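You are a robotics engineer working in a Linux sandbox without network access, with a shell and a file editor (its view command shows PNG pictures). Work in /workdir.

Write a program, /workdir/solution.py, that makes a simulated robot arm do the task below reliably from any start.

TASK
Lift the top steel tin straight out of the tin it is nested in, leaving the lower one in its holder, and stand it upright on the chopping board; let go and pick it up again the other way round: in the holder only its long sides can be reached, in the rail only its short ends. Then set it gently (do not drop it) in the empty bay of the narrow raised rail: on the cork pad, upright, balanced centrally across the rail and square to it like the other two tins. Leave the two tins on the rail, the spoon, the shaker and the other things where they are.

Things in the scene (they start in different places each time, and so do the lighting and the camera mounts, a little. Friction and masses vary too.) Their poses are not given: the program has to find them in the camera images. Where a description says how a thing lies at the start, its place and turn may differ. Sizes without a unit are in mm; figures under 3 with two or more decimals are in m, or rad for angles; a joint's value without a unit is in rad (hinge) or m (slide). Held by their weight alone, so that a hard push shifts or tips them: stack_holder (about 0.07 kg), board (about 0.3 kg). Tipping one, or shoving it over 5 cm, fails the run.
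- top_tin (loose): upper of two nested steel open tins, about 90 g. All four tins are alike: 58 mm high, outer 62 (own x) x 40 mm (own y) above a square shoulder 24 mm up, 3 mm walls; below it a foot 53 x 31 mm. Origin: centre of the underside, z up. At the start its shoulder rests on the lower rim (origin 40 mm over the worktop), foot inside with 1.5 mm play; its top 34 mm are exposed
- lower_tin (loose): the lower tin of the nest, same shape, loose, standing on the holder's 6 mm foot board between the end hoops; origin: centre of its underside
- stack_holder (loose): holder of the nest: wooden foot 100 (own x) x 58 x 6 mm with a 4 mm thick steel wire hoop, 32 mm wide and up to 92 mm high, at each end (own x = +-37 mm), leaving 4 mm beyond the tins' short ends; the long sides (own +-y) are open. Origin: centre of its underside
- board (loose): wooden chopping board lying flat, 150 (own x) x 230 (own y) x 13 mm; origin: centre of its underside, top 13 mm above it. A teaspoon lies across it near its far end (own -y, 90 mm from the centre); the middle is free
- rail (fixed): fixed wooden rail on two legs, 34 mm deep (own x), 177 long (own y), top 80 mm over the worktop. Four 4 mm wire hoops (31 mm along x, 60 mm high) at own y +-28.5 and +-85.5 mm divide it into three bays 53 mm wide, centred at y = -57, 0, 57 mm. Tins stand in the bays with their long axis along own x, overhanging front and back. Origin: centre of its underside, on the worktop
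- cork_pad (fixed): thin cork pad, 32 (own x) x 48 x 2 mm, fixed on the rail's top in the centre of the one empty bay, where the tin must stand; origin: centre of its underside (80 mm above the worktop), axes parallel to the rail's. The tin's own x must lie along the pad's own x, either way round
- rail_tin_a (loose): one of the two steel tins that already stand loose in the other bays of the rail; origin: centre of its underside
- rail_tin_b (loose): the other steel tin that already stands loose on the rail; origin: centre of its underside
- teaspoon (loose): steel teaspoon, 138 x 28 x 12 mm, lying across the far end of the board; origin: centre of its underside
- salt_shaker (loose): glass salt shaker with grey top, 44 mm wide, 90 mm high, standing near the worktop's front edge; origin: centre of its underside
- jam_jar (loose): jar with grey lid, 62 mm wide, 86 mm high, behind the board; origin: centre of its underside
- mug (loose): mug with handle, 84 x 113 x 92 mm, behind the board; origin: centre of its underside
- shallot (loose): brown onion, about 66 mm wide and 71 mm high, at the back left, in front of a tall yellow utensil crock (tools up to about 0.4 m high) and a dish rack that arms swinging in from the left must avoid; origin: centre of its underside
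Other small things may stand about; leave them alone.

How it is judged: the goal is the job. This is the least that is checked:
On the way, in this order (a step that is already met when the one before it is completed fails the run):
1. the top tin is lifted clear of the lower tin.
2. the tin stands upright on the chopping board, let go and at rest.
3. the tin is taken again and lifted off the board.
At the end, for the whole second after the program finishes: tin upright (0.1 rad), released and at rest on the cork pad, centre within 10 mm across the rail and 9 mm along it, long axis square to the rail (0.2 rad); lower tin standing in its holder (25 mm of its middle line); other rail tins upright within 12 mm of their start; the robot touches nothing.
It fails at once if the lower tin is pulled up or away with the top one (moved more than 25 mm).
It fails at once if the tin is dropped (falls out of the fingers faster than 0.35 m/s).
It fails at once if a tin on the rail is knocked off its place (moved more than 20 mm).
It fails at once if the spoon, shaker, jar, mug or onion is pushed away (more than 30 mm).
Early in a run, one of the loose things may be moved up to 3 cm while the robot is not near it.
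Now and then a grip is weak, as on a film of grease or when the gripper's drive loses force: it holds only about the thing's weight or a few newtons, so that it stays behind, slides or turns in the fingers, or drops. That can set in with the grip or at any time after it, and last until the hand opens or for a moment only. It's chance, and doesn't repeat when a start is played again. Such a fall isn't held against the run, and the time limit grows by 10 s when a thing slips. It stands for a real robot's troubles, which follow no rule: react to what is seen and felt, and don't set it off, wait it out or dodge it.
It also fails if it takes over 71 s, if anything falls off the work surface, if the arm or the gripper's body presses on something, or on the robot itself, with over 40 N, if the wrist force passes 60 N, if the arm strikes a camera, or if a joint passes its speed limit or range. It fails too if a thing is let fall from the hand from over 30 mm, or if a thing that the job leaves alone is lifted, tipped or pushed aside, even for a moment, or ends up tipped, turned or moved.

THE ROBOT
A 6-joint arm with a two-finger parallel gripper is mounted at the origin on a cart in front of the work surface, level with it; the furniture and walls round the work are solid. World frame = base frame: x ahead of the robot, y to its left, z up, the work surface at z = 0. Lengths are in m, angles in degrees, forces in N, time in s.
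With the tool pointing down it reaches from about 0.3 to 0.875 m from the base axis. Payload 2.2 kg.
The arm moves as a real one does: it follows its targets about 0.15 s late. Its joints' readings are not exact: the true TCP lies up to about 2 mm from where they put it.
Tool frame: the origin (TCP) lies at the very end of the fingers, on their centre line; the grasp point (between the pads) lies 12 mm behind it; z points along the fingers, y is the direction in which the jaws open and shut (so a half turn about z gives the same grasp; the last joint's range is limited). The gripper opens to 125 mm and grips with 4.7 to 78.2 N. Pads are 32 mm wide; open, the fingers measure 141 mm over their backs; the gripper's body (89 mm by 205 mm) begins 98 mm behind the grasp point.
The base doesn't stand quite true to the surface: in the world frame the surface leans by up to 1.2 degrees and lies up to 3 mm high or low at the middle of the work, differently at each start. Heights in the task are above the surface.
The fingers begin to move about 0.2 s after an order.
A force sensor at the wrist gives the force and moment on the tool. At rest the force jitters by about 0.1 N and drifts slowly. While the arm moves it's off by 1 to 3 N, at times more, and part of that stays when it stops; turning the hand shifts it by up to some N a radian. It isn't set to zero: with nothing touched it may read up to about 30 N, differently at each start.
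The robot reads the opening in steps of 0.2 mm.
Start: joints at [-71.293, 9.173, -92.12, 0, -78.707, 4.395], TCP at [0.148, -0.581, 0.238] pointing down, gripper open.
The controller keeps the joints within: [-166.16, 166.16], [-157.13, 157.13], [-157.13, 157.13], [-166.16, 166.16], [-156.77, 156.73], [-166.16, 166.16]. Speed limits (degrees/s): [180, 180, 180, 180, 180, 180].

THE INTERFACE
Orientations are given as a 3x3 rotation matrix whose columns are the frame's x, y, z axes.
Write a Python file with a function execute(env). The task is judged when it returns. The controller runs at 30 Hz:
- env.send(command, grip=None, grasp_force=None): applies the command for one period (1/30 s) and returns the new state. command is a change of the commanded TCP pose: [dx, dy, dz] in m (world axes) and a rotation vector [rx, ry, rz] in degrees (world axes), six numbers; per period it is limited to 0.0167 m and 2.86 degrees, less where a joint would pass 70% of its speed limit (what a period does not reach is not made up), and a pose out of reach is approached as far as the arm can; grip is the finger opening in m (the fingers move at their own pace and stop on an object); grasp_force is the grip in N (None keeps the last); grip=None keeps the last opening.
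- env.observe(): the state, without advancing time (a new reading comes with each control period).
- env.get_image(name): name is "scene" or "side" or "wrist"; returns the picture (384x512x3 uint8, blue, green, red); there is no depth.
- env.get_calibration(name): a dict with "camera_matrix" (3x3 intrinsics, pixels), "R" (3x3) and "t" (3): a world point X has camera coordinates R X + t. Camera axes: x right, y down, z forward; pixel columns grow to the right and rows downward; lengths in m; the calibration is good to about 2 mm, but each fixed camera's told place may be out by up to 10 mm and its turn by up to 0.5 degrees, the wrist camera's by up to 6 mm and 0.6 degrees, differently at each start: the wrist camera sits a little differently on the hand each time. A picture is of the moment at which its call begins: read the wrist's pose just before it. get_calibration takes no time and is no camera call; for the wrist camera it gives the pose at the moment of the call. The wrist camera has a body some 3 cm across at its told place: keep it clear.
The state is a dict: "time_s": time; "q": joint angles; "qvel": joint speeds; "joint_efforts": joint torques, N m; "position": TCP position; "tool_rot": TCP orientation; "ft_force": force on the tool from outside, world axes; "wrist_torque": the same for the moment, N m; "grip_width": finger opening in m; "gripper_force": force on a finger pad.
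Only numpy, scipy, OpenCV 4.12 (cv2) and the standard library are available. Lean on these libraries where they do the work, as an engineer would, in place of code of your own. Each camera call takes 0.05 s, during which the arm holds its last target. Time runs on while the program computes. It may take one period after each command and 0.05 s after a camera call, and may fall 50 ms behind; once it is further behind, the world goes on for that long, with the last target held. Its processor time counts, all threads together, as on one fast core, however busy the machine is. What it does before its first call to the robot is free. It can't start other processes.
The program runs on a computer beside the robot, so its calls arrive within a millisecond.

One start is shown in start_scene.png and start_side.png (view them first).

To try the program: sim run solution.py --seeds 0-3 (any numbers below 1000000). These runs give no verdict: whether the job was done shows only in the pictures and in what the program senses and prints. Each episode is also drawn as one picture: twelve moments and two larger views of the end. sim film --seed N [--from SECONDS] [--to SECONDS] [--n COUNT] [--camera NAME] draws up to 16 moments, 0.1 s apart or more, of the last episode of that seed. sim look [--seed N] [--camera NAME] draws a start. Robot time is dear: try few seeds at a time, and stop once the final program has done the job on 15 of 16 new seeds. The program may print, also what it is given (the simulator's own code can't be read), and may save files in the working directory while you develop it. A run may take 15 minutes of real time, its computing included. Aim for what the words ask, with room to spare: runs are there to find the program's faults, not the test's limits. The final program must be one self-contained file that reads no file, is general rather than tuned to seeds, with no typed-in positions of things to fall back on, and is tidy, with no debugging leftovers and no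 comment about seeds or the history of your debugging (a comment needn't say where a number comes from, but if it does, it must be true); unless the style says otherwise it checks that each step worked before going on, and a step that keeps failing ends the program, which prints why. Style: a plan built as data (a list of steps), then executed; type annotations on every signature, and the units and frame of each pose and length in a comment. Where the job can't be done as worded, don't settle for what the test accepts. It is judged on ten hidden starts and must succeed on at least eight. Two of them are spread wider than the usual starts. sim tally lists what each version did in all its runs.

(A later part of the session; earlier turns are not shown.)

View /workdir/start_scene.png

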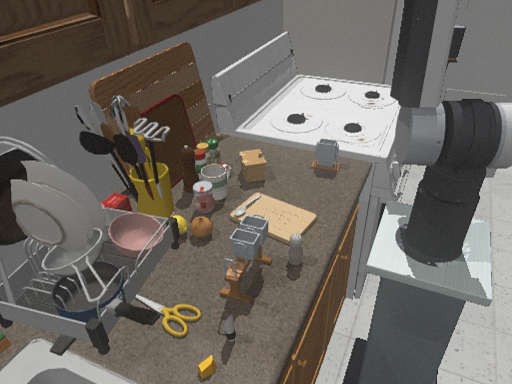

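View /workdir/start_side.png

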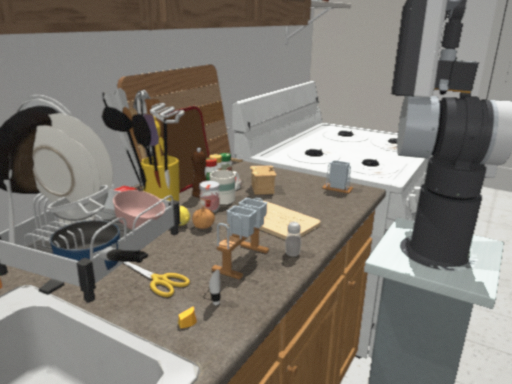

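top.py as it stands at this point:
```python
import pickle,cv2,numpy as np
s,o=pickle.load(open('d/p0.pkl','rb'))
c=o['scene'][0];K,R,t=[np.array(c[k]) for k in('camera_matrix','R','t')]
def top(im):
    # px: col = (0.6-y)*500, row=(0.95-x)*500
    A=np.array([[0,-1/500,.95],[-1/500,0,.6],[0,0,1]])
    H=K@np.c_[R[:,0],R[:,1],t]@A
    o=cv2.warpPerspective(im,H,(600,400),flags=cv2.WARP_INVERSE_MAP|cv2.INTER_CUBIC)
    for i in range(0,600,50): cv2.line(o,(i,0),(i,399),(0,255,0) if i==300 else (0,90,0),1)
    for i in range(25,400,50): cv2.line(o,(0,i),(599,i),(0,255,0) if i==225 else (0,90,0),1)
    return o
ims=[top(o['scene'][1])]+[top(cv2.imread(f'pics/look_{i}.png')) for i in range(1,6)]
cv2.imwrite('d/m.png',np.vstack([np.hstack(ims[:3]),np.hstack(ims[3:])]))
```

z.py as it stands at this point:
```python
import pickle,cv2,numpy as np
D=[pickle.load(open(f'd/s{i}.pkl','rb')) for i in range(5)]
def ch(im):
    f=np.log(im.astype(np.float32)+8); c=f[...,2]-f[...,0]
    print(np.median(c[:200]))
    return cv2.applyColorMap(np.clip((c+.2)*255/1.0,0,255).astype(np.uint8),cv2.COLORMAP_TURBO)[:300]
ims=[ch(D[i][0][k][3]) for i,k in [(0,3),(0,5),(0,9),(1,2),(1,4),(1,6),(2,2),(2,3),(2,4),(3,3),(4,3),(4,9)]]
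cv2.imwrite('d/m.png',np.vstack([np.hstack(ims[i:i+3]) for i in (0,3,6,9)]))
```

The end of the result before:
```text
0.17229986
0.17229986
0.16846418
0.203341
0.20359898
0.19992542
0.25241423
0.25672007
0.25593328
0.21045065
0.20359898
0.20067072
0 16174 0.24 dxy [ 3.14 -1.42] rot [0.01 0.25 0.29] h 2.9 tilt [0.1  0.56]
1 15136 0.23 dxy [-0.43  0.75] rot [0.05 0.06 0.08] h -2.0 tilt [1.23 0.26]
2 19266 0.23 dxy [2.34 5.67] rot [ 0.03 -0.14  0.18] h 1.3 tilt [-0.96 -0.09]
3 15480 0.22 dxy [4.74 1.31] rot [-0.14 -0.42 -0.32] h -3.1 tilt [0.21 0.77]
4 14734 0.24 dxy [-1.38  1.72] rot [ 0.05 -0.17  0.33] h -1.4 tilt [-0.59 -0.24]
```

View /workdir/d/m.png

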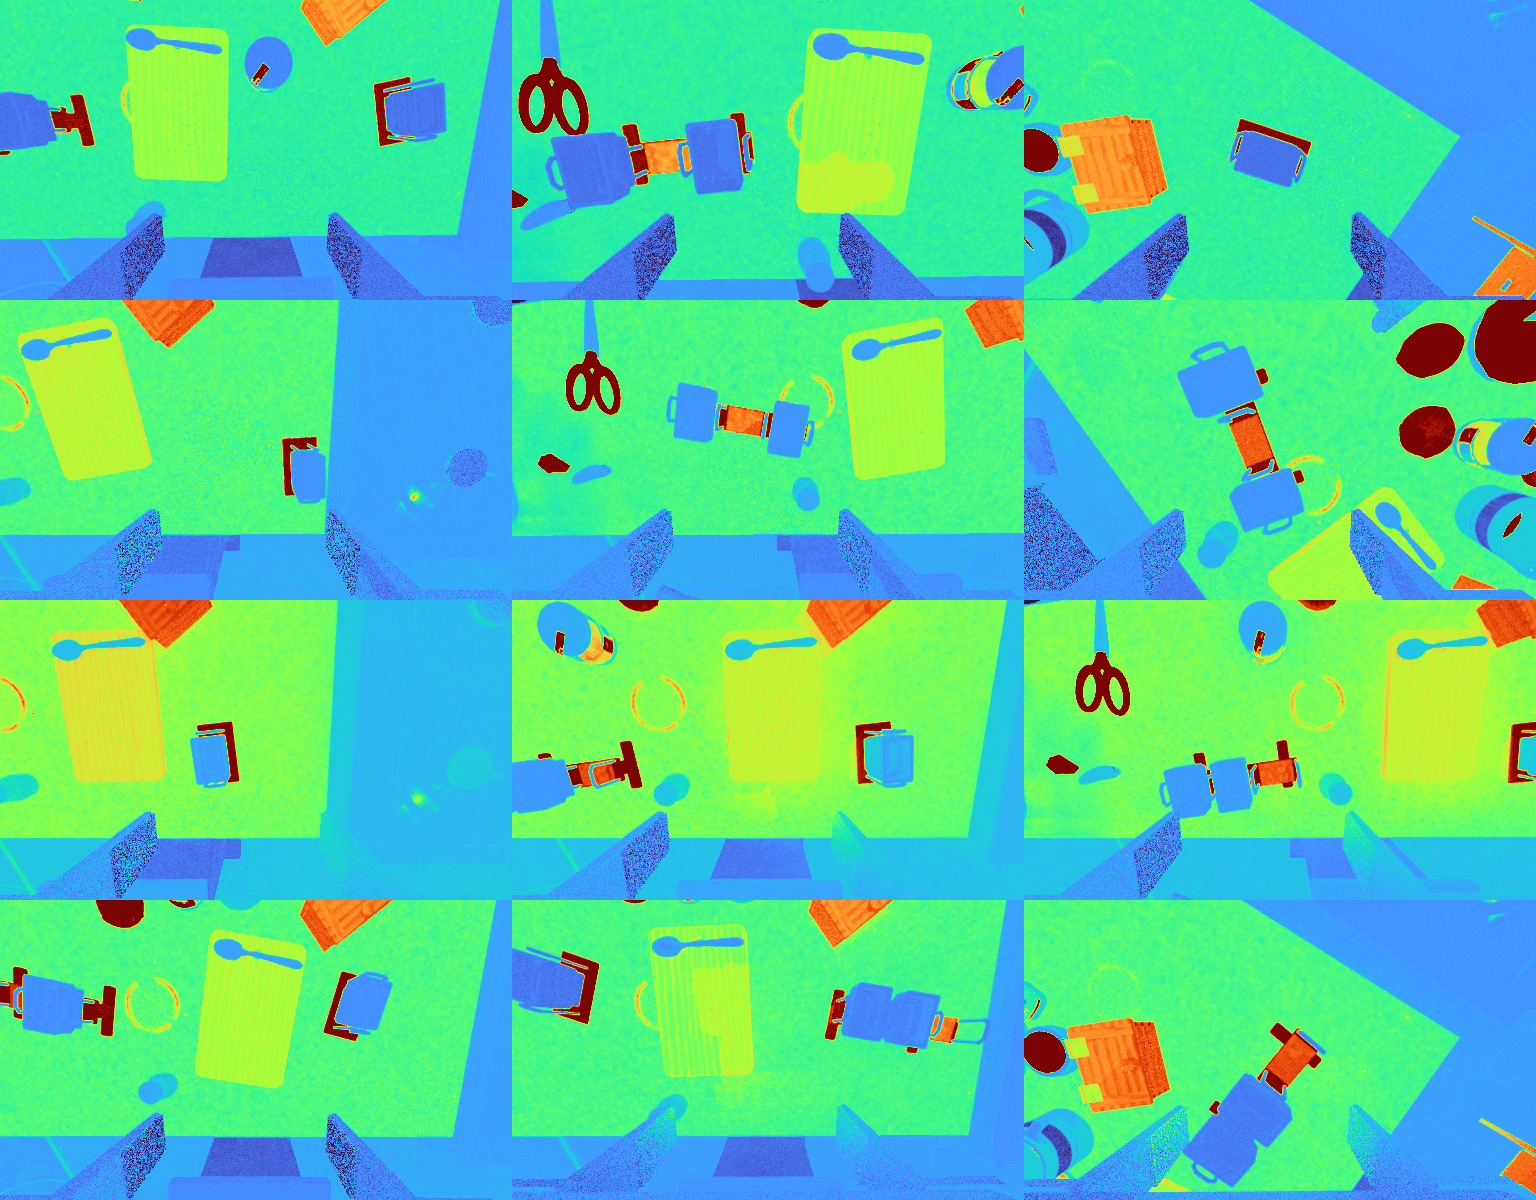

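```bash
cd /workdir; for s in $(seq 10 29); do sim look --seed $s >/dev/null; done; cat >> top.py <<'E'
ims=[cv2.resize(top(cv2.imread(f'pics/look_{i}.png'))[50:,50:],None,fx=.72,fy=.72) for i in range(10,30)]
cv2.imwrite('d/m.png',np.vstack([np.hstack(ims[i:i+4]) for i in range(0,20,4)]))
E
python3 top.py
```

View /workdir/d/m.png

View /workdir/pics/film_6_0.png

```text
[ WARN:0@0.430] global loadsave.cpp:275 findDecoder imread_('pics/look_27.png'): can't open/read file: check file path/integrity
Traceback (most recent call last):
  File "/workdir/top.py", line 14, in <module>
    ims=[cv2.resize(top(cv2.imread(f'pics/look_{i}.png'))[50:,50:],None,fx=.72,fy=.72) for i in range(10,30)]
                    ~~~^^^^^^^^^^^^^^^^^^^^^^^^^^^^^^^^^^
  File "/workdir/top.py", line 8, in top
    o=cv2.warpPerspective(im,H,(600,400),flags=cv2.WARP_INVERSE_MAP|cv2.INTER_CUBIC)
cv2.error: OpenCV(4.12.0) /io/opencv/modules/imgproc/src/imgwarp.cpp:3285: error: (-215:Assertion failed) _src.total() > 0 in function 'warpPerspective'
```

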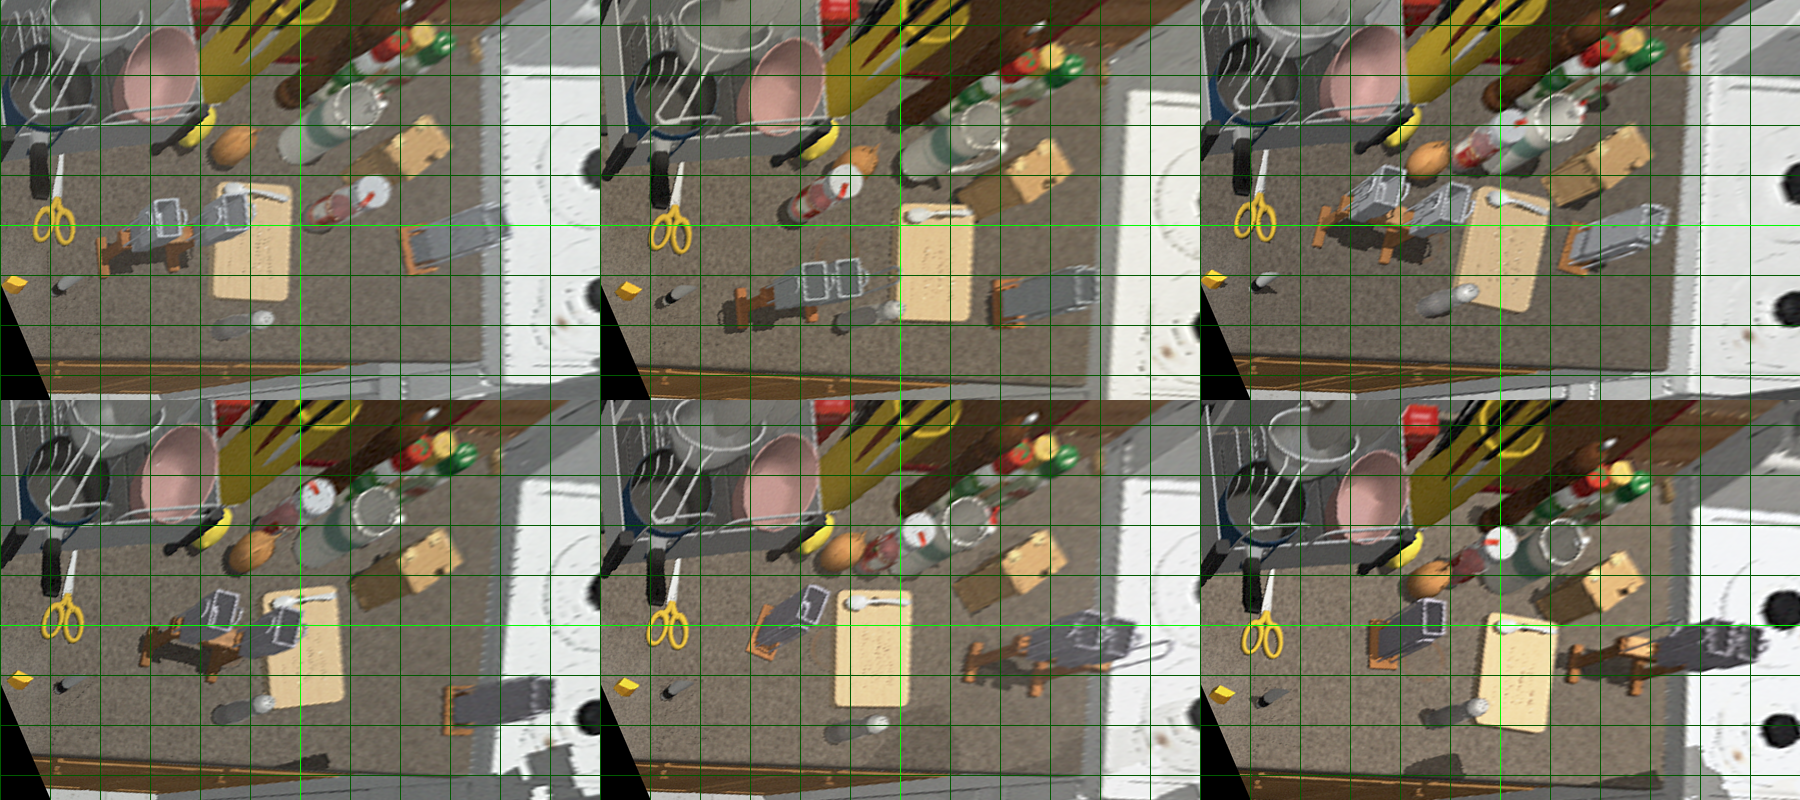

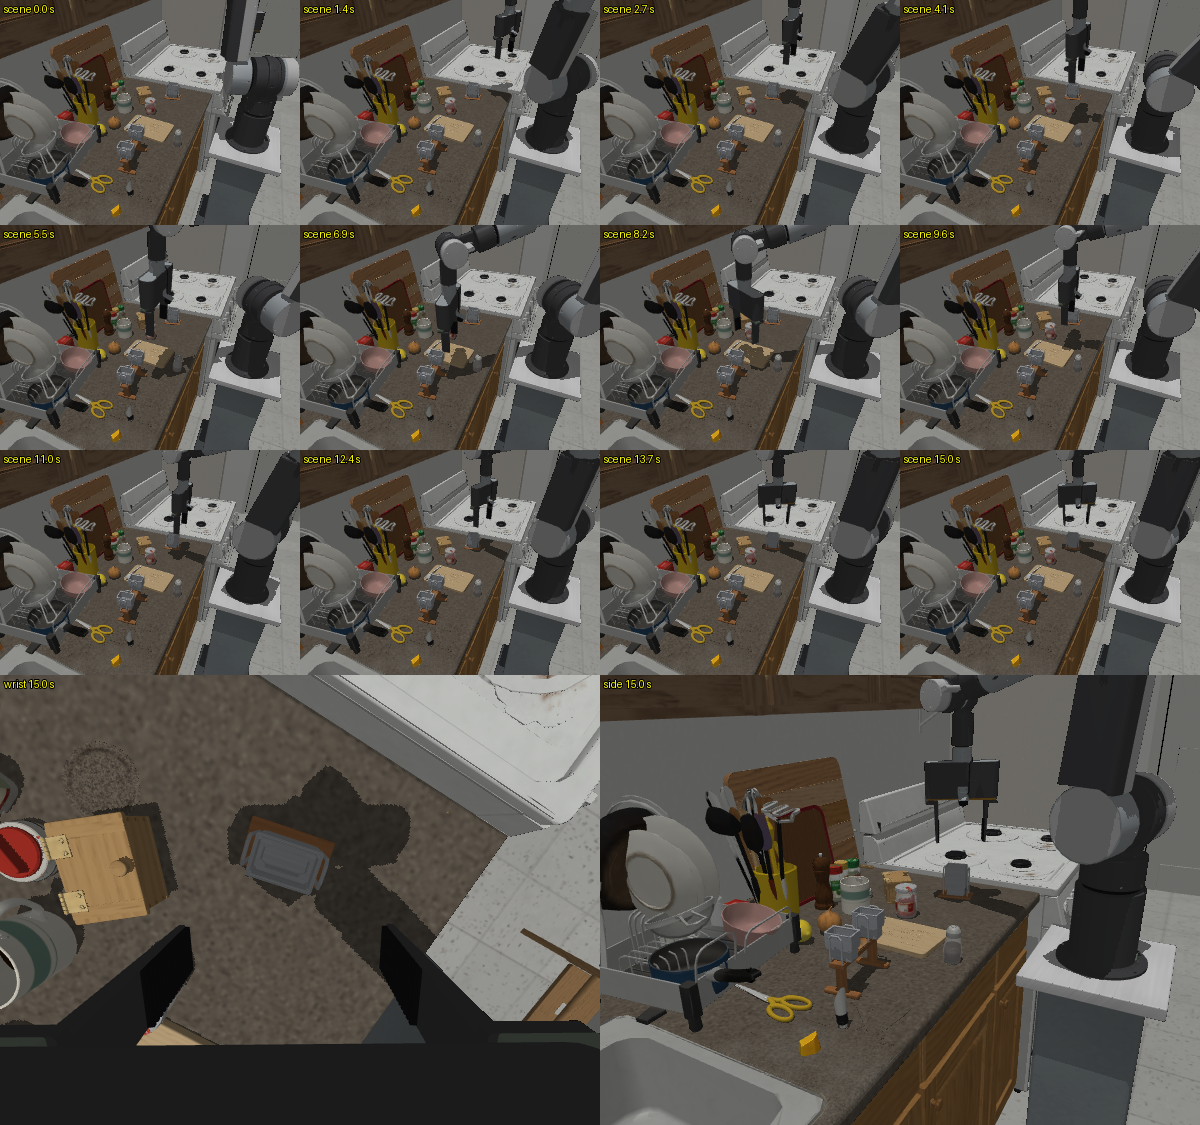

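```bash
cd /workdir; ls pics; sed -i 's/range(10,30)/range(7,27)/' top.py; python3 top.py; python3 - <<'E'
import pickle,numpy as np,cv2
sh=pickle.load(open('d/s0.pkl','rb'))[0]
cv2.imwrite('d/m2.png',cv2.resize(np.hstack([sh[0][3],sh[1][3]]),None,fx=1.7,fy=1.7))
E
```

View /workdir/d/m.png

View /workdir/d/m2.png

```text
film_6_0.png
film_6_1.png
film_6_2.png
film_6_3.png
film_6_4.png
look_1.png
look_10.png
look_11.png
look_12.png
look_13.png
look_14.png
look_15.png
look_16.png
look_17.png
look_18.png
look_19.png
look_2.png
look_20.png
look_21.png
look_22.png
look_23.png
look_24.png
look_25.png
look_26.png
look_3.png
look_4.png
look_5.png
look_6.png
look_7.png
look_8.png
look_9.png
```

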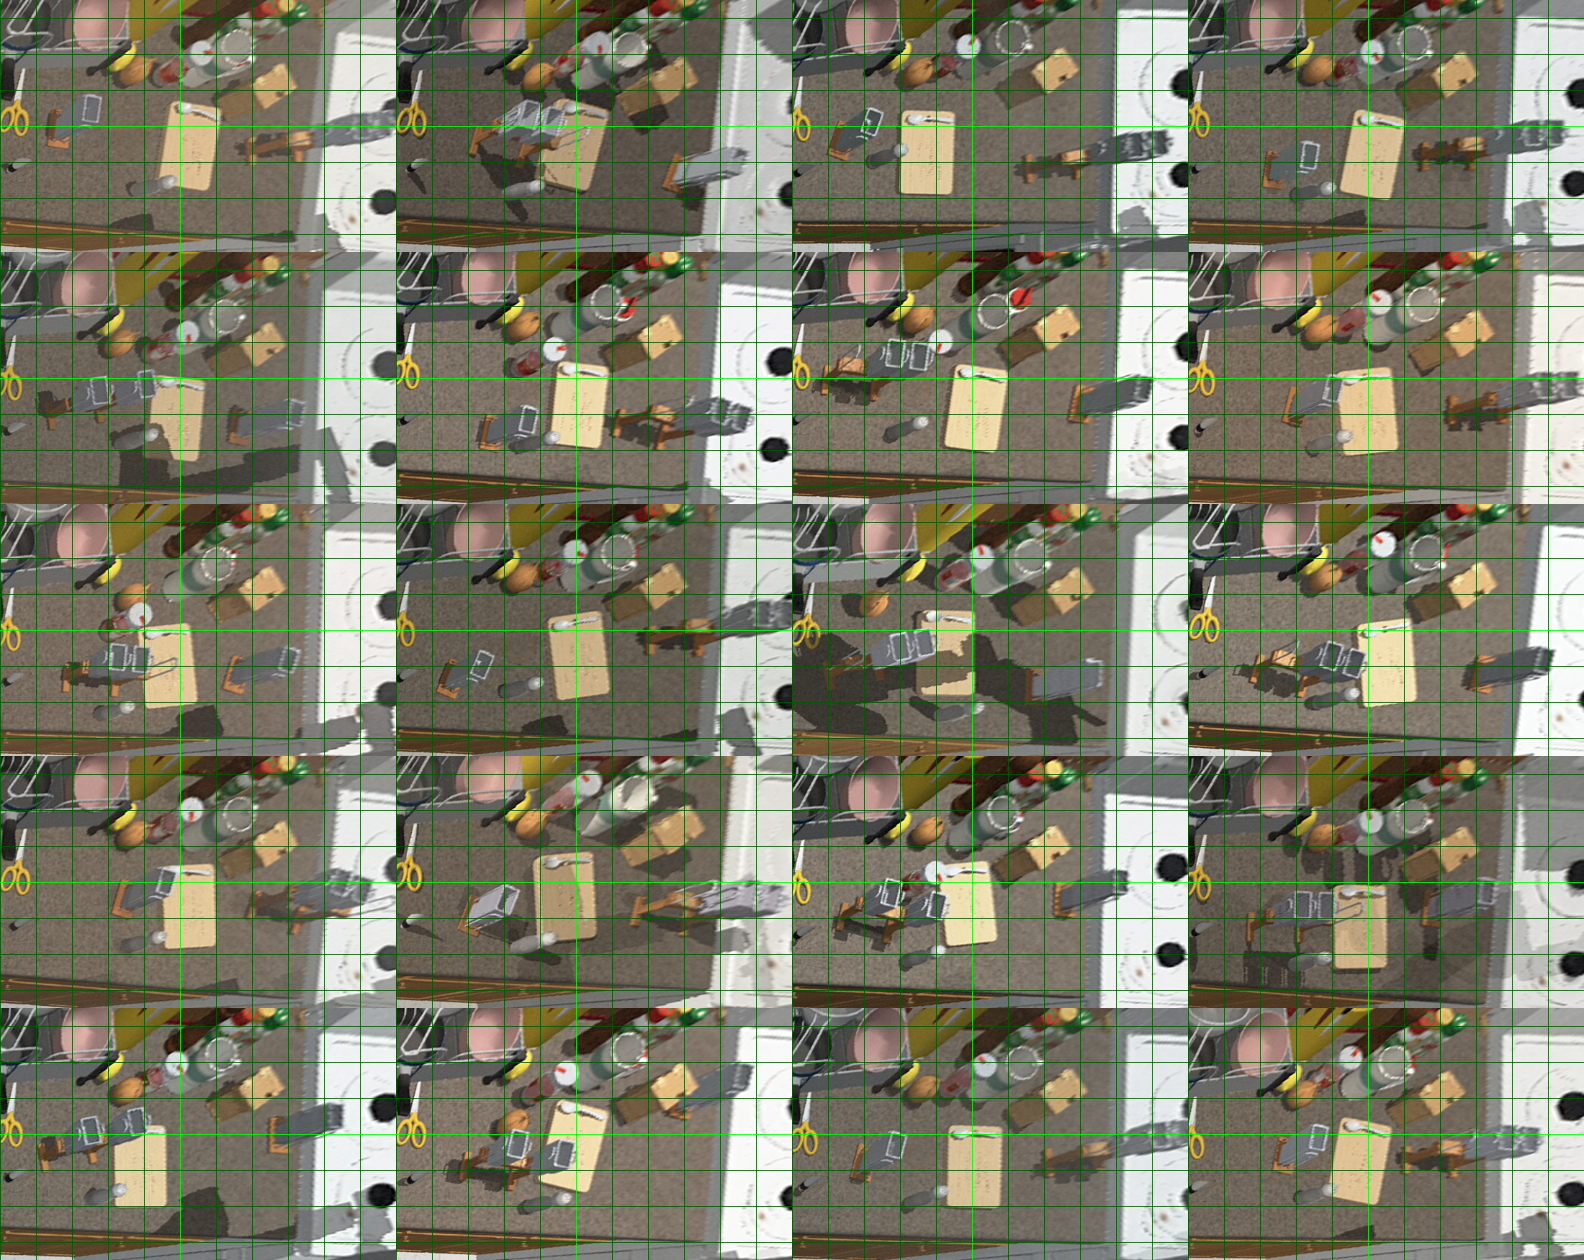

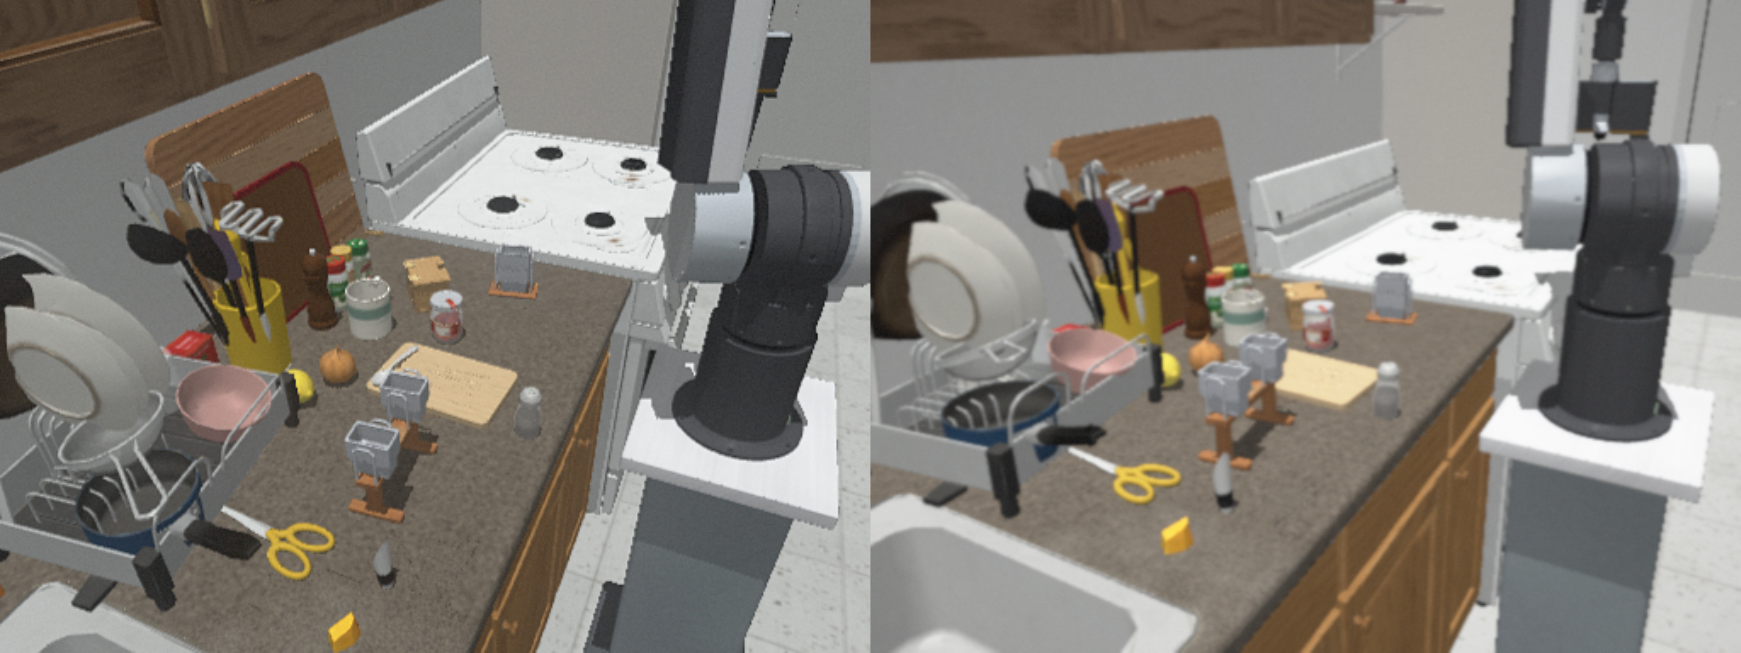

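```bash
cd /workdir; python3 - <<'E'
import pickle,numpy as np
sh=pickle.load(open('d/s0.pkl','rb'))[0]
def plane(c,a,b):
    P=np.array(c['camera_matrix'])@np.c_[c['R'],c['t']]; return np.cross([a[0]/1.7,a[1]/1.7,1],[b[0]/1.7,b[1]/1.7,1])@P
A=np.array([plane(sh[0][2],(0,172),(395,0)),plane(sh[1][2],(0,60),(500,44))])
for y in(-.3,0,.3):print('cabinet edge',y,np.linalg.solve(A[:,[0,2]],-A[:,3]-A[:,1]*y))
import cv2
P=[np.array(s[2]['camera_matrix'])@np.c_[s[2]['R'],s[2]['t']] for s in sh[:2]]
for n,a,b in [('masher',(278,228),(1162,198)),('spoon',(205,245),(1092,212)),('ladle',(155,245),(1050,210)),('boxtop',(425,268),(1303,290)),('mill',(312,252),(1194,258))]:
    X=cv2.triangulatePoints(P[0],P[1],np.array(a)/1.7,(np.array(b)-[870,0])/1.7);print(n,(X[:3]/X[3]).ravel().round(3))
E
cat > part1.py <<'E'
"""Move the top tin of a nest to the empty bay of a rail, changing grip on a chopping board.

Lengths are in m, angles in degrees, forces in N and times in s. A Pose is a 4x4 matrix.
Frames:
  world    the robot's base.
  worktop  the world frame, leaned and shifted so that z = 0 is the measured surface.
           Poses and heights are in this frame unless a comment names another.
  hand     the tool frame turned half round its x: origin at the finger ends, z up when
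           the fingers point down, jaws along y, the wrist camera on the +x side.
  tin      origin at the centre of the RIM, x along the long side, z out of the opening.
  bay      the pose that the tin frame has when the tin stands centred on the cork pad.
"""
from __future__ import annotations

from collections import Counter
from dataclasses import dataclass, field
from functools import partial
from itertools import combinations, product
from typing import Any, Callable, Sequence

import cv2
import numpy as np
from scipy.optimize import differential_evolution, least_squares
from scipy.spatial.transform import Rotation

Array = np.ndarray
Pose = np.ndarray

# Sizes of the things (m), along their own axes.
TIN_LENGTH, TIN_WIDTH, TIN_HEIGHT, TIN_WALL = 0.062, 0.040, 0.058, 0.003
FOOT_LENGTH, FOOT_WIDTH, FOOT_HEIGHT = 0.053, 0.031, 0.024
BOARD_LENGTH, BOARD_WIDTH = 0.230, 0.150
RAIL_DEPTH, BAY_PITCH, WIRE = 0.034, 0.057, 0.004
PAD_DEPTH, PAD_LENGTH = 0.032, 0.048

# Heights over the worktop (m).
BOARD_TOP, RAIL_TOP, PAD_TOP, HOOP_TOP = 0.013, 0.080, 0.082, 0.140
NEST_RIM = 0.040 + TIN_HEIGHT
BOARD_RIM = BOARD_TOP + TIN_HEIGHT
RAIL_RIM = PAD_TOP + TIN_HEIGHT

# The gripper (m, hand frame).
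FINGER_WIDTH, FINGER_THICKNESS, FINGER_LENGTH, FULL_OPENING = 0.032, 0.008, 0.110, 0.125
TOOL_TO_HAND = np.diag([1.0, -1.0, -1.0, 1.0])

# The strip of worktop that is searched (m, worktop frame): x from, x to, y from, y to.
WORK_AREA = (0.24, 0.70, -0.46, 0.50)
MAP_CELL = 0.002  # m per pixel of a top-down map
BODY_ROW = 275  # the gripper's body can hide the wrist picture from this row down


class StepFailed(Exception):
    """A step's own check found that it did not work."""


# ---------------------------------------------------------------- geometry

def make_poses(offsets: Array) -> Array:
    """Poses from rows of x, y, z (m) and a rotation vector (degrees)."""
    poses = np.tile(np.eye(4), (len(offsets), 1, 1))
    poses[:, :3, :3] = Rotation.from_rotvec(offsets[:, 3:], degrees=True).as_matrix()
    poses[:, :3, 3] = offsets[:, :3]
    return poses


def shift(x: float = 0.0, y: float = 0.0, z: float = 0.0, yaw: float = 0.0) -> Pose:
    """The pose at x, y, z (m), turned by yaw (degrees) about z."""
    return make_poses(np.array([[x, y, z, 0.0, 0.0, yaw]]))[0]


def turn(x: float = 0.0, y: float = 0.0) -> Pose:
    """A pure turn (degrees) about x or y."""
    return make_poses(np.array([[0.0, 0.0, 0.0, x, y, 0.0]]))[0]


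def at_height(pose: Pose, z: float) -> Pose:
    """The same pose moved straight up or down to height z (m)."""
    return shift(z=z - pose[2, 3]) @ pose


def yaw_of(pose: Pose) -> float:
    """Heading of the pose's x axis (degrees)."""
    return float(np.degrees(np.arctan2(pose[1, 0], pose[0, 0])))


def tilt_of(pose: Pose) -> float:
    """Angle between the pose's z axis and the z of its parent frame (degrees)."""
    return float(np.degrees(np.arccos(np.clip(pose[2, 2], -1.0, 1.0))))


def wrap(angle: float, period: float = 360.0) -> float:
    """The equivalent angle nearest to zero (degrees)."""
    return (angle + period / 2) % period - period / 2


def distance(a: Pose, b: Pose) -> float:
    """Level distance between two poses (m)."""
    return float(np.linalg.norm(a[:2, 3] - b[:2, 3]))


def project(camera: Array, points: Array) -> Array:
    """Pixels (..., N, 2) of points (N, 3; m) under camera matrices (..., 3, 4)."""
    seen = points @ np.swapaxes(camera[..., :3], -1, -2) + camera[..., None, :, 3]
    return seen[..., :2] / seen[..., 2:]


# ---------------------------------------------------------------- edge models

# What may tell an edge's inner side from its outer side: weights of the inner side being
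# brighter, darker, cooler (bluer) and warmer (redder).
RIM_OUTSIDE = (1.0, 0.5, 1.0, 0.0)
RIM_INSIDE = (1.0, 0.5, 0.0, 0.0)
STEEL = (0.0, 0.0, 1.0, 0.0)
WOOD = (0.0, 0.0, 0.0, 1.0)
DARK = (0.0, 1.0, 0.0, 0.0)


def edge(start: Sequence[float], end: Sequence[float], outward: Sequence[float],
         cue: Sequence[float], count: int) -> Array:
    """Samples along an edge (m, the thing's frame): rows of point, outward direction, cue."""
    return np.hstack([np.linspace(start, end, count), np.tile([*outward, *cue], (count, 1))])


def rectangle(length: float, width: float, z: float, outward: float, cue: Sequence[float],
              corner: float = 0.004) -> Array:
    """Edges of a level rectangle (m) without its corners; outward is -1 for a hole."""
    x, y = length / 2, width / 2
    sides = []
    for s in (-1, 1):
        sides.append(edge((corner - x, s * y, z), (x - corner, s * y, z), (0, s * outward, 0), cue, 12))
        sides.append(edge((s * x, corner - y, z), (s * x, y - corner, z), (s * outward, 0, 0), cue, 9))
    return np.vstack(sides)


def bay_edges() -> Array:
    """The cork pad's ends, the rail's sides and the tops of the four hoops (bay frame)."""
    rail, pad, hoop = RAIL_TOP - RAIL_RIM, PAD_TOP - RAIL_RIM, HOOP_TOP - WIRE / 2 - RAIL_RIM
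    parts = []
    for s in (-1, 1):
        x, y = s * RAIL_DEPTH / 2, s * PAD_LENGTH / 2
        parts.append(edge((x, -0.022, rail), (x, 0.022, rail), (s, 0, 0), WOOD, 20))
        parts.append(edge((-0.010, y, pad), (0.010, y, pad), (0, s, 0), STEEL, 6))
        for side in (-1, 1):
            y = side * BAY_PITCH / 2 + s * WIRE / 2
            parts.append(edge((-0.007, y, hoop), (0.007, y, hoop), (0, s, 0), RIM_OUTSIDE, 7))
    return np.vstack(parts)


def finger_edges(opening: float) -> Array:
    """Outline of the two finger ends as the wrist camera sees them (hand frame)."""
    x, parts = FINGER_WIDTH / 2, []
    for s in (-1, 1):
        y = s * opening / 2
        parts.append(edge((x - 0.002, y, 0), (0.002 - x, y, 0), (0, -s, 0), DARK, 16))
        parts.append(edge((x, y + s * 0.001, 0), (x, y + s * 0.005, 0), (1, 0, 0), DARK, 6))
        parts.append(edge((-x, y, 0.002), (-x, y, 0.020), (-1, 0, 0), DARK, 10))
    return np.vstack(parts)


RIM_EDGES = np.vstack([
    rectangle(TIN_LENGTH, TIN_WIDTH, 0.0, 1, RIM_OUTSIDE),
    rectangle(TIN_LENGTH - 2 * TIN_WALL, TIN_WIDTH - 2 * TIN_WALL, 0.0, -1, RIM_INSIDE)])
BAY_EDGES = bay_edges()


# ---------------------------------------------------------------- seeing

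@dataclass
class View:
    """One wrist picture."""
    image: Array
    hand: Pose  # world frame, when the picture was taken
    opening: float  # m between the fingers
    light: Array = field(init=False)  # log brightness
    warmth: Array = field(init=False)  # log red over blue, which shadows hardly change

    def __post_init__(self) -> None:
        logs = np.log(self.image.astype(np.float32) + 8.0)
        self.light, self.warmth = logs[..., 1].copy(), logs[..., 2] - logs[..., 0]


def sample(picture: Array, pixels: Array) -> Array:
    """Interpolated values of a picture at pixels (H, N, 2)."""
    return cv2.remap(picture, pixels.astype(np.float32), None, cv2.INTER_LINEAR,
                     borderMode=cv2.BORDER_REPLICATE)


def edge_support(edges: Array, poses: Array, views: Sequence[View], cameras: Sequence[Array],
                 gap: float) -> Array:
    """For each pose, from 0 to 1: how well the pictures change across the edges (+-gap, m)."""
    inner, outer = edges[:, :3] - gap * edges[:, 3:6], edges[:, :3] + gap * edges[:, 3:6]
    brighter, darker, cooler, warmer = edges[:, 6:].T.astype(np.float32)
    total = np.zeros(len(poses))
    for view, camera in zip(views, cameras):
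        a, b = project(camera @ poses, inner), project(camera @ poses, outer)
        light, warmth = (sample(p, a) - sample(p, b) for p in (view.light, view.warmth))
        light, warmth = light / (abs(light) + 0.08), warmth / (abs(warmth) + 0.08)
        total += np.maximum(np.maximum(brighter * light, -darker * light),
                            np.maximum(warmer * warmth, -cooler * warmth)).mean(axis=1)
    return total / len(views)


def fit_edges(edges: Array, guess: Pose, reach: Sequence[float], views: Sequence[View],
              cameras: Sequence[Array], gap: float = 0.001, effort: int = 14) -> tuple[Pose, float]:
    """The best pose within +-reach (x, y, z in m, turns in degrees; guess's frame), and its support."""
    free = np.flatnonzero(reach)

    def poses(values: Array) -> Array:
        offsets = np.zeros((values.shape[1], 6))
        offsets[:, free] = values.T
        return guess @ make_poses(offsets)

    best = differential_evolution(
        lambda values: -edge_support(edges, poses(values), views, cameras, gap),
        [(-reach[i], reach[i]) for i in free], x0=np.zeros(len(free)), popsize=effort, maxiter=30,
        tol=0.003, recombination=0.9, vectorized=True, updating="deferred", polish=False, seed=0)
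    return poses(best.x[:, None])[0], -float(best.fun)


def box_template(length: float, width: float, yaw: float, size: int) -> Array:
    """A filled rectangle (m) turned by yaw (degrees), on size x size map cells, smooth-edged."""
    v, u = (np.mgrid[:size, :size] - size // 2) * MAP_CELL
    c, s = np.cos(np.radians(yaw)), np.sin(np.radians(yaw))
    depth = np.minimum(length / 2 - abs(c * u + s * v), width / 2 - abs(c * v - s * u))
    return np.clip(depth / MAP_CELL + 0.5, 0.0, 1.0).astype(np.float32)


class Eye:
    """The wrist camera: its true mount, the worktop's plane, and the search for things."""

    def __init__(self, intrinsics: Array, mount: Pose) -> None:
        self.intrinsics = intrinsics
        self.mount = mount  # camera in the hand frame
        self.worktop = np.eye(4)  # worktop frame in the world frame
        self.neutral = 0.0  # warmth of the bare worktop in this light

    def hand_camera(self) -> Array:
        """Camera matrix for points in the hand frame."""
        return self.intrinsics @ np.linalg.inv(self.mount)[:3]

    def cameras(self, views: Sequence[View]) -> list[Array]:
        """Camera matrices for points in the worktop frame."""
        return [self.hand_camera() @ np.linalg.inv(view.hand) @ self.worktop for view in views]

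    def unhidden(self, view: View) -> Array:
        """Mask of the pixels that the gripper does not cover."""
        mask = np.ones(view.light.shape, np.uint8)
        mask[BODY_ROW:] = 0
        x, y = FINGER_WIDTH / 2 + 0.001, view.opening / 2
        for s in (-1, 1):
            corners = product((-x, x), (s * (y - 0.001), s * (y + FINGER_THICKNESS + 0.001)), (0, FINGER_LENGTH))
            pixels = project(self.hand_camera(), np.array(list(corners))).astype(np.int32)
            cv2.fillConvexPoly(mask, cv2.convexHull(pixels), 0)
        return mask

    def steel(self, view: View) -> Array:
        """From 0 to 1 for each pixel: how much cooler in colour it is than the worktop."""
        return np.clip((self.neutral - view.warmth - 0.07) / 0.07, 0.0, 1.0)

    def calibrate(self, views: Sequence[View]) -> None:
        """Correct the mount and find the worktop, from its grain and from the finger ends."""
        self.neutral = float(np.median([view.warmth[:BODY_ROW * 3 // 4] for view in views]))
        told, opening = self.mount, views[0].opening
        backlit = View(np.max([view.image for view in views], axis=0), np.eye(4), opening)
        fingers, support = fit_edges(finger_edges(opening), np.eye(4), (0.009, 0.009, 0.009, 0, 0, 1.0),
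                                     [backlit], [self.hand_camera()], gap=0.0008, effort=40)
        if support < 0.5:
            raise StepFailed("the finger ends cannot be made out in the wrist pictures")
        tips = np.array([[0.0, s * opening / 2, 0.0] for s in (-1, 1)])  # hand frame
        tip_pixels = project(self.hand_camera() @ fingers, tips)
        matches = self.match_grain(views)
        if sum(len(match[2]) for match in matches) < 60:
            raise StepFailed("too little of the worktop's grain was matched between pictures")

        def misfit(values: Array) -> Array:
            """In mm and pixels, for mount error (mm, degrees), height (mm) and lean (degrees)."""
            error, self.worktop = make_poses(np.array([[*values[:3] / 1000, *values[3:6]],
                                                       [0, 0, values[6] / 1000, *values[7:], 0]]))
            self.mount = told @ error
            slips = [self.on_plane(views[i], a, 0.0) - self.on_plane(views[j], b, 0.0) for i, j, a, b in matches]
            tip_error = (project(self.hand_camera(), tips) - tip_pixels).ravel()
            return np.concatenate([1000 * np.vstack(slips).ravel(), np.repeat(tip_error, 10)])

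        misfit(least_squares(misfit, np.zeros(9), loss="cauchy", f_scale=0.7, ftol=1e-4, max_nfev=30).x)

    def match_grain(self, views: Sequence[View]) -> list[tuple[int, int, Array, Array]]:
        """For each pair of views: their numbers and the pixels of the same worktop spots."""
        sift = cv2.SIFT_create(900, contrastThreshold=0.008, enable_precise_upscale=True)
        features = []
        for view in views:
            bare = (abs(cv2.blur(view.warmth, (5, 5)) - self.neutral) < 0.06) * self.unhidden(view)
            bare = cv2.erode(bare, np.ones((7, 7), np.uint8))
            points, descriptors = sift.detectAndCompute(view.image[:BODY_ROW, :, 1].copy(), None)
            pixels = cv2.KeyPoint_convert(points)
            keep = bare[pixels[:, 1].astype(int), pixels[:, 0].astype(int)] > 0
            features.append((pixels[keep], descriptors[keep]))
        matches = []
        for i, j in combinations(range(len(views)), 2):
            nearest = cv2.BFMatcher().knnMatch(features[i][1], features[j][1], k=2)
            clear = [first for first, second in nearest if first.distance < 0.75 * second.distance]
            a, b = features[i][0][[m.queryIdx for m in clear]], features[j][0][[m.trainIdx for m in clear]]
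            near = np.linalg.norm(self.on_plane(views[i], a, 0.0) - self.on_plane(views[j], b, 0.0), axis=1) < 0.03
            matches.append((i, j, a[near], b[near]))
        return matches

    def plane_to_picture(self, view: View, z: float) -> Array:
        """Homography from x, y (m) on the level plane at height z to the view's pixels."""
        return self.cameras([view])[0] @ np.array([[1, 0, 0], [0, 1, 0], [0, 0, z], [0, 0, 1]])

    def on_plane(self, view: View, pixels: Array, z: float) -> Array:
        """The x, y (m) at which the rays of pixels meet the level plane at height z."""
        points = np.c_[pixels, np.ones(len(pixels))] @ np.linalg.inv(self.plane_to_picture(view, z)).T
        return points[:, :2] / points[:, 2:]

    def top_map(self, views: Sequence[View], pictures: Sequence[Array], z: float,
                area: Sequence[float]) -> Array:
        """Mean of the pictures laid on the plane at height z; columns along x, rows along y."""
        size = (round((area[1] - area[0]) / MAP_CELL), round((area[3] - area[2]) / MAP_CELL))
        cells = np.array([[MAP_CELL, 0, area[0]], [0, MAP_CELL, area[2]], [0, 0, 1]])
        total = np.zeros((size[1], size[0], 2), np.float32)
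        for view, picture in zip(views, pictures):
            seen = self.unhidden(view).astype(np.float32)
            total += cv2.warpPerspective(np.dstack([picture * seen, seen]), self.plane_to_picture(view, z) @ cells,
                                         size, flags=cv2.INTER_LINEAR | cv2.WARP_INVERSE_MAP)
        return total[..., 0] / np.maximum(total[..., 1], 1.0)

    def fit(self, edges: Array, guess: Pose, reach: Sequence[float], views: Sequence[View],
            gap: float = 0.001) -> tuple[Pose, float]:
        """Fit a thing on the worktop to those views that have its middle in plain sight."""
        showing = []
        for view, camera in zip(views, self.cameras(views)):
            u, v = project(camera, guess[None, :3, 3])[0].astype(int)
            if 15 < u < view.light.shape[1] - 15 and 15 < v < BODY_ROW and self.unhidden(view)[v, u]:
                showing.append(view)
        if not showing:
            return guess, 0.0
        return fit_edges(edges, guess, reach, showing, self.cameras(showing), gap)

    def find_tins(self, views: Sequence[View], z: float, area: Sequence[float],
                  count: int) -> list[tuple[Pose, float]]:
        """Up to count upright tins with the rim at height z, with their support, best first."""
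        steels = [self.steel(view) for view in views]
        rims = []
        for view, steel in zip(views, steels):
            ridge = cv2.morphologyEx(view.light, cv2.MORPH_TOPHAT, np.ones((7, 7), np.uint8))
            border = steel - cv2.erode(steel, np.ones((5, 5), np.uint8))
            rims.append(np.maximum(steel * np.clip(ridge / 0.1, 0.0, 1.0), border))
        steel_map, rim_map = (self.top_map(views, pictures, z, area) for pictures in (steels, rims))
        yaws, scores = np.arange(-90.0, 90.0, 7.5), []
        for yaw in yaws:
            whole = box_template(TIN_LENGTH, TIN_WIDTH, yaw, 41)
            ring = whole - box_template(TIN_LENGTH - 2 * TIN_WALL, TIN_WIDTH - 2 * TIN_WALL, yaw, 41)
            scores.append(cv2.filter2D(rim_map, -1, ring / ring.sum()) + cv2.filter2D(steel_map, -1, whole / whole.sum()))
        best, found = np.max(scores, axis=0), []
        for _ in range(count):
            _, peak, _, (u, v) = cv2.minMaxLoc(best)
            if peak < 1.25:
                break
            guess = shift(area[0] + u * MAP_CELL, area[2] + v * MAP_CELL, z, yaws[np.argmax([s[v, u] for s in scores])])
            found.append(self.fit(RIM_EDGES, guess, (0.004, 0.004, 0.004, 0, 0, 7), views, gap=0.0013))
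            cv2.circle(best, (u, v), round(0.9 * TIN_WIDTH / MAP_CELL), 0.0, -1)
        return sorted(found, key=lambda tin: -tin[1])

    def find_board(self, views: Sequence[View], area: Sequence[float]) -> tuple[Pose, float]:
        """The middle of the board's top, x along it and away from the robot, and the match (to 1)."""
        pale = []
        for view in views:
            warmth = cv2.blur(view.warmth, (3, 3)) - self.neutral
            bright = view.light > np.median(view.light[:BODY_ROW][abs(warmth[:BODY_ROW]) < 0.05]) + 0.25
            wood = ((warmth > 0.09) | (bright & (warmth > 0.0))) & (warmth < 0.33)
            pale.append(np.where(warmth < -0.1, 0.0, 2.0 * wood - 1.0).astype(np.float32))
        pale_map, best = self.top_map(views, pale, BOARD_TOP, area), (np.eye(4), -1.0)
        for yaw in np.arange(-60.0, 61.0, 6.0):
            board = box_template(BOARD_LENGTH, BOARD_WIDTH, yaw, 161)
            around = box_template(BOARD_LENGTH + 0.03, BOARD_WIDTH + 0.03, yaw, 161) - board
            score = cv2.filter2D(pale_map, -1, (board - around) / (board + around).sum(), borderType=cv2.BORDER_CONSTANT)
            _, peak, _, (u, v) = cv2.minMaxLoc(score)
            if peak > best[1]:
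                best = shift(area[0] + u * MAP_CELL, area[2] + v * MAP_CELL, BOARD_TOP, yaw), peak
        return best

    def find_bay(self, views: Sequence[View], tins: Sequence[Pose]) -> tuple[Pose, float]:
        """The empty bay, in line with two of the tins, and the share of its pad that shows cork."""
        cork = [((view.warmth - self.neutral > 0.3)).astype(np.float32) for view in views]
        best = (np.eye(4), 0.0)
        for a, b in combinations(tins, 2):
            bays_apart = round(distance(a, b) / BAY_PITCH)
            if bays_apart not in (1, 2) or abs(distance(a, b) - bays_apart * BAY_PITCH) > 0.015:
                continue
            along = b[:2, 3] - a[:2, 3]
            yaw = wrap(np.degrees(np.arctan2(along[1], along[0])) + 90.0, 180.0)
            middle = shift(*(a[:2, 3] + along / 2), RAIL_RIM, yaw)
            for bays in ((0.0,) if bays_apart == 2 else (-1.5, 1.5)):
                bay = middle @ shift(y=bays * BAY_PITCH)
                x, y = bay[:2, 3]
                share = max(self.top_map([view], [picture], PAD_TOP, (x - 0.014, x + 0.014, y - 0.014, y + 0.014)).mean()
                            for view, picture in zip(views, cork))
                if share > best[1]:
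                    best = bay, float(share)
        return best

E
cat > t1.py <<'E'
from part1 import *
import pickle,time
cv2.setNumThreads(1)
cal=np.load('d/cal.npy')
def hand(s):
    T=np.eye(4);T[:3,:3]=s['tool_rot'];T[:3,3]=s['position'];return T@TOOL_TO_HAND
def f(p): return np.r_[p[:3,3]*1000,yaw_of(p)].round(1)
for i in range(5):
    sh=pickle.load(open(f'd/s{i}.pkl','rb'))[0][2:]
    V=[View(s[3],hand(s[1]),s[1]['grip_width']) for s in sh]
    c=sh[0][2];E=np.eye(4);E[:3,:3]=c['R'];E[:3,3]=c['t'];told=np.linalg.inv(E@V[0].hand)
    K=np.array(c['camera_matrix'])
    print('seed',i,'ref dxy',(cal[i][:2]*[1e3,-1e3]).round(2),np.degrees(cal[i][2:5]).round(2))
    e=Eye(K,told.copy()); e.mount[:3,:3]=told[:3,:3]@Rotation.from_rotvec(cal[i][2:5]).as_matrix()
    b=View(np.max([v.image for v in V[:3]],axis=0),np.eye(4),.125)
    p,s=fit_edges(finger_edges(.125),np.eye(4),(.009,.009,.009,0,0,1),[b],[e.hand_camera()],gap=.0008,effort=40); print(' finger',-f(p),s)
    for sub in ([0,1,2],[0,1,2,4]):
        e=Eye(K,told.copy());t=time.time();e.calibrate([V[k] for k in sub]);print(' cal',((e.mount-told)[:3,3]*1e3).round(2),Rotation.from_matrix(told[:3,:3].T@e.mount[:3,:3]).as_rotvec(degrees=True).round(2),(e.worktop@[.45,0,0,1])[2].round(4),round(time.time()-t,2))
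    t=time.time();N=e.find_tins(V[:3],NEST_RIM,WORK_AREA,4);print(' nest',[(f(p),round(s,2)) for p,s in N],round(time.time()-t,2))
    t=time.time();R=e.find_tins(V[:3],RAIL_RIM,WORK_AREA,4);print(' rail',[(f(p),round(s,2)) for p,s in R],round(time.time()-t,2))
    t=time.time();p,s=e.find_board(V[:3],WORK_AREA);print(' board',f(p),s,round(time.time()-t,2))
    p,s=e.find_bay(V[:3],[r[0] for r in R]);print(' bay',f(p),s)
    for v in V:
        q,s=e.fit(BAY_EDGES,p,(.006,.006,0,0,0,8),[v])
        if s:print('    bay',f(q),round(s,2))
        q,s=e.fit(RIM_EDGES,N[0][0],(.004,.004,.004,0,0,5),[v])
        if s:print('    tin',f(q),round(s,2))
E
OMP_NUM_THREADS=1 python3 t1.py
```

```text
cabinet edge -0.3 [0.7556118 0.5172592]
cabinet edge 0 [0.72573483 0.52401197]
cabinet edge 0.3 [0.69585785 0.53076474]
masher [0.682 0.201 0.305]
spoon [0.782 0.256 0.283]
ladle [0.848 0.287 0.287]
boxtop [ 0.639 -0.181  0.035]
mill [ 0.792 -0.01   0.131]
seed 0 ref dxy [3.14 1.42] [0.01 0.25 0.29]
 finger [ 1.9  2.4 -5.2  0.1] 0.9048274755477905
 cal [ 50.63   2.92 -33.4 ] [-14.97   0.4    0.23] -0.0295 0.54
 cal [ 2.54  2.06 -3.15] [0.03 0.35 0.34] -0.0003 0.61
 nest [(array([ 464.2, -236.9,   97.8,   11. ]), 0.77), (array([442. , 414.5,  99.1,   6. ]), 0.62), (array([455. , 286.9,  95.4,   5.1]), 0.44), (array([271. ,  85.1,  96.8, -89.8]), 0.29)] 0.68
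 rail [(array([440.6, 391.7, 141.3,   5.6]), 0.84), (array([451.9, 278.2, 141.1,   6.1]), 0.76), (array([ 286.8, -257.9,  136. ,  -90.6]), 0.29), (array([287.8, -72.3, 136.4, -88.7]), 0.29)] 0.63
 board [472. 110.  13.   0.] 0.8394646048545837 0.22
 bay [446.3 335.  140.    5.7] 0.918681263923645
    tin [ 464.2 -236.8   97.9   11.2] 0.73
    tin [ 464.4 -237.2   97.3   11.4] 0.78
    bay [446.3 336.3 140.    5.6] 0.72
    bay [446.1 337.  140.    5.9] 0.73
    bay [446.5 336.4 140.    5.2] 0.79
    tin [ 464.2 -237.6   96.8   11.2] 0.79
    tin [ 464.5 -236.5   97.3   11.9] 0.71
    tin [ 464.3 -236.6   99.    11.5] 0.6
seed 1 ref dxy [-0.43 -0.75] [0.05 0.06 0.08]
 finger [-1.7  0.2 -6.1  0. ] 0.9148316383361816
 cal [ 40.49   0.8  -28.41] [-12.76   0.23   0.1 ] -0.03 0.5
 cal [-1.18  0.17 -4.47] [0.08 0.21 0.15] -0.0067 0.59
 nest [(array([ 374.7, -334.4,   97.4,    3.5]), 0.68), (array([461.8, 323.7, 101.9, -10.1]), 0.6), (array([440.7, 201.4,  98.9, -10.5]), 0.48), (array([270.9,  83.7,  97.5, -91.1]), 0.31)] 0.65
 rail [(array([444.1, 198.7, 139.1, -10.2]), 0.77), (array([463.6, 310.7, 142.3,  -9.7]), 0.75), (array([ 388.5, -322. ,  144. ,    5.3]), 0.62), (array([ 288.5, -159.1,  136. ,  -90.5]), 0.28)] 0.7
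 board [478.  14.  13.  12.] 0.8637868762016296 0.26
 bay [453.8 254.7 140.   -9.9] 1.0
    tin [ 375.2 -333.7   99.5    3.3] 0.62
    bay [454.6 256.2 140.  -12.6] 0.44
    tin [ 374.2 -336.5   95.1    3.2] 0.7
    bay [453.7 255.6 140.   -9.8] 0.79
    bay [453.7 255.6 140.  -10.1] 0.81
    bay [454.1 255.4 140.   -9.9] 0.79
    tin [ 373.7 -334.2   95.4    3.8] 0.73
seed 2 ref dxy [ 2.34 -5.67] [ 0.03 -0.14  0.18]
 finger [ 1.1 -4.7 -4.   0.1] 0.880088746547699
 cal [ 65.16  -4.16 -44.48] [-20.11   0.04   0.21] -0.0403 0.54
 cal [ 1.57 -4.84 -2.32] [0.07 0.01 0.26] -0.0015 0.6
 nest [(array([ 399.9, -196. ,   97.9,    5.9]), 0.81), (array([374.1, 327.9, 100.3, -79.5]), 0.54), (array([352.7, 351.1, 101.9,  11.6]), 0.5), (array([371.6, 287.4,  96.9,   7.4]), 0.48)] 0.67
 rail [(array([373.4, 280.3, 141.2,   8.3]), 0.77), (array([365.2, 336.5, 141.3,   7.9]), 0.7), (array([286.5, 217. , 138.6, -89.6]), 0.3), (array([ 285.2, -166.8,  140. ,  -91.8]), 0.27)] 0.68
 board [470. -28.  13.   0.] 0.8568612933158875 0.21
 bay [381.7 223.8 140.    8.3] 1.0
    tin [ 400.3 -195.9   98.3    6. ] 0.8
    bay [381.9 225.2 140.   10.3] 0.73
    tin [ 399.8 -196.6   96.4    5.6] 0.77
    bay [381.1 224.5 140.    7.9] 0.65
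    bay [381.4 224.9 140.    8.2] 0.68
    bay [381.9 224.4 140.    7.6] 0.64
    tin [ 399.7 -196.3   97.1    6. ] 0.8
    tin [ 401.  -195.9   99.3    5.6] 0.72
    tin [ 400.4 -195.8   99.8    5.7] 0.71
seed 3 ref dxy [ 4.74 -1.31] [-0.14 -0.42 -0.32]
 finger [ 3.5 -0.1 -3.   0.1] 0.9231201410293579
 cal [ 63.1    0.4  -40.02] [-18.58  -0.33  -0.25] -0.0401 0.51
 cal [ 4.28 -0.43 -0.75] [-0.12 -0.29 -0.27] -0.004 0.63
 nest [(array([ 479.7, -162.8,   97.9,  -14.2]), 0.84), (array([494. , 358.5,  94.5, -10.4]), 0.66), (array([472. , 247.7,  97.9, -11.5]), 0.53), (array([272.2, 256.7,  99.8, -89.5]), 0.28)] 0.66
 rail [(array([495.2, 354.3, 141.8, -10.8]), 0.85), (array([473.4, 243.2, 138.2, -11. ]), 0.84), (array([289.2, 223.9, 139.9, -89.5]), 0.31), (array([288.5,  49.6, 137.5, -89.8]), 0.29)] 0.7
 board [468.   2.  13.  -6.] 0.8484785556793213 0.23
 bay [484.3 298.7 140.  -11.1] 1.0
    tin [ 479.8 -162.5   97.3  -13.8] 0.83
    tin [ 479.7 -162.9   97.7  -14.4] 0.8
    bay [484.3 299.7 140.  -11.6] 0.81
    bay [484.4 300.  140.  -10.7] 0.82
    bay [484.8 300.2 140.  -10.5] 0.8
    tin [ 479.9 -163.4   96.7  -13.9] 0.83
    tin [ 480.1 -163.    99.6  -13.6] 0.83
    tin [ 479.6 -161.9   97.9  -14.2] 0.83
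seed 4 ref dxy [-1.38 -1.72] [ 0.05 -0.17  0.33]
 finger [-2.6 -0.7  1.7  0.1] 0.8933626413345337
 cal [ 55.25  -0.17 -30.87] [-17.23   0.04   0.37] -0.0316 0.54
 cal [-1.97 -0.73  3.05] [ 0.07 -0.03  0.39] 0.0014 0.47
 nest [(array([505.4, 298.3, 102. , -19.4]), 0.73), (array([ 461.6, -138.4,   98.2,   -8.5]), 0.62), (array([ 451.2, -196.8,   97.2,  -11.1]), 0.56), (array([ 268.9, -295. ,   97.8,  -86.5]), 0.25)] 0.52
 rail [(array([ 449. , -194.8,  137.9,   -9.8]), 0.78), (array([ 458.5, -138.3,  138.4,   -9.2]), 0.76), (array([502.4, 290.1, 136.1, -20. ]), 0.66), (array([ 283.1, -205.2,  137. ,  -88.1]), 0.28)] 0.59
 board [478.  88.  13.   0.] 0.8670923709869385 0.23
 bay [ 439.6 -250.9  140.    -9.5] 0.9984056353569031
    bay [ 439.7 -250.7  140.    -9.9] 0.67
    bay [ 439.2 -251.5  140.    -8.5] 0.58
    tin [504.8 297.5 105.4 -18.8] 0.71
    tin [505.7 299.2 100.4 -20. ] 0.78
    tin [506.  299.2 101.2 -20.1] 0.78
    bay [ 440.1 -250.1  140.   -10. ] 0.69
    bay [ 440.  -249.9  140.    -9.5] 0.7
```

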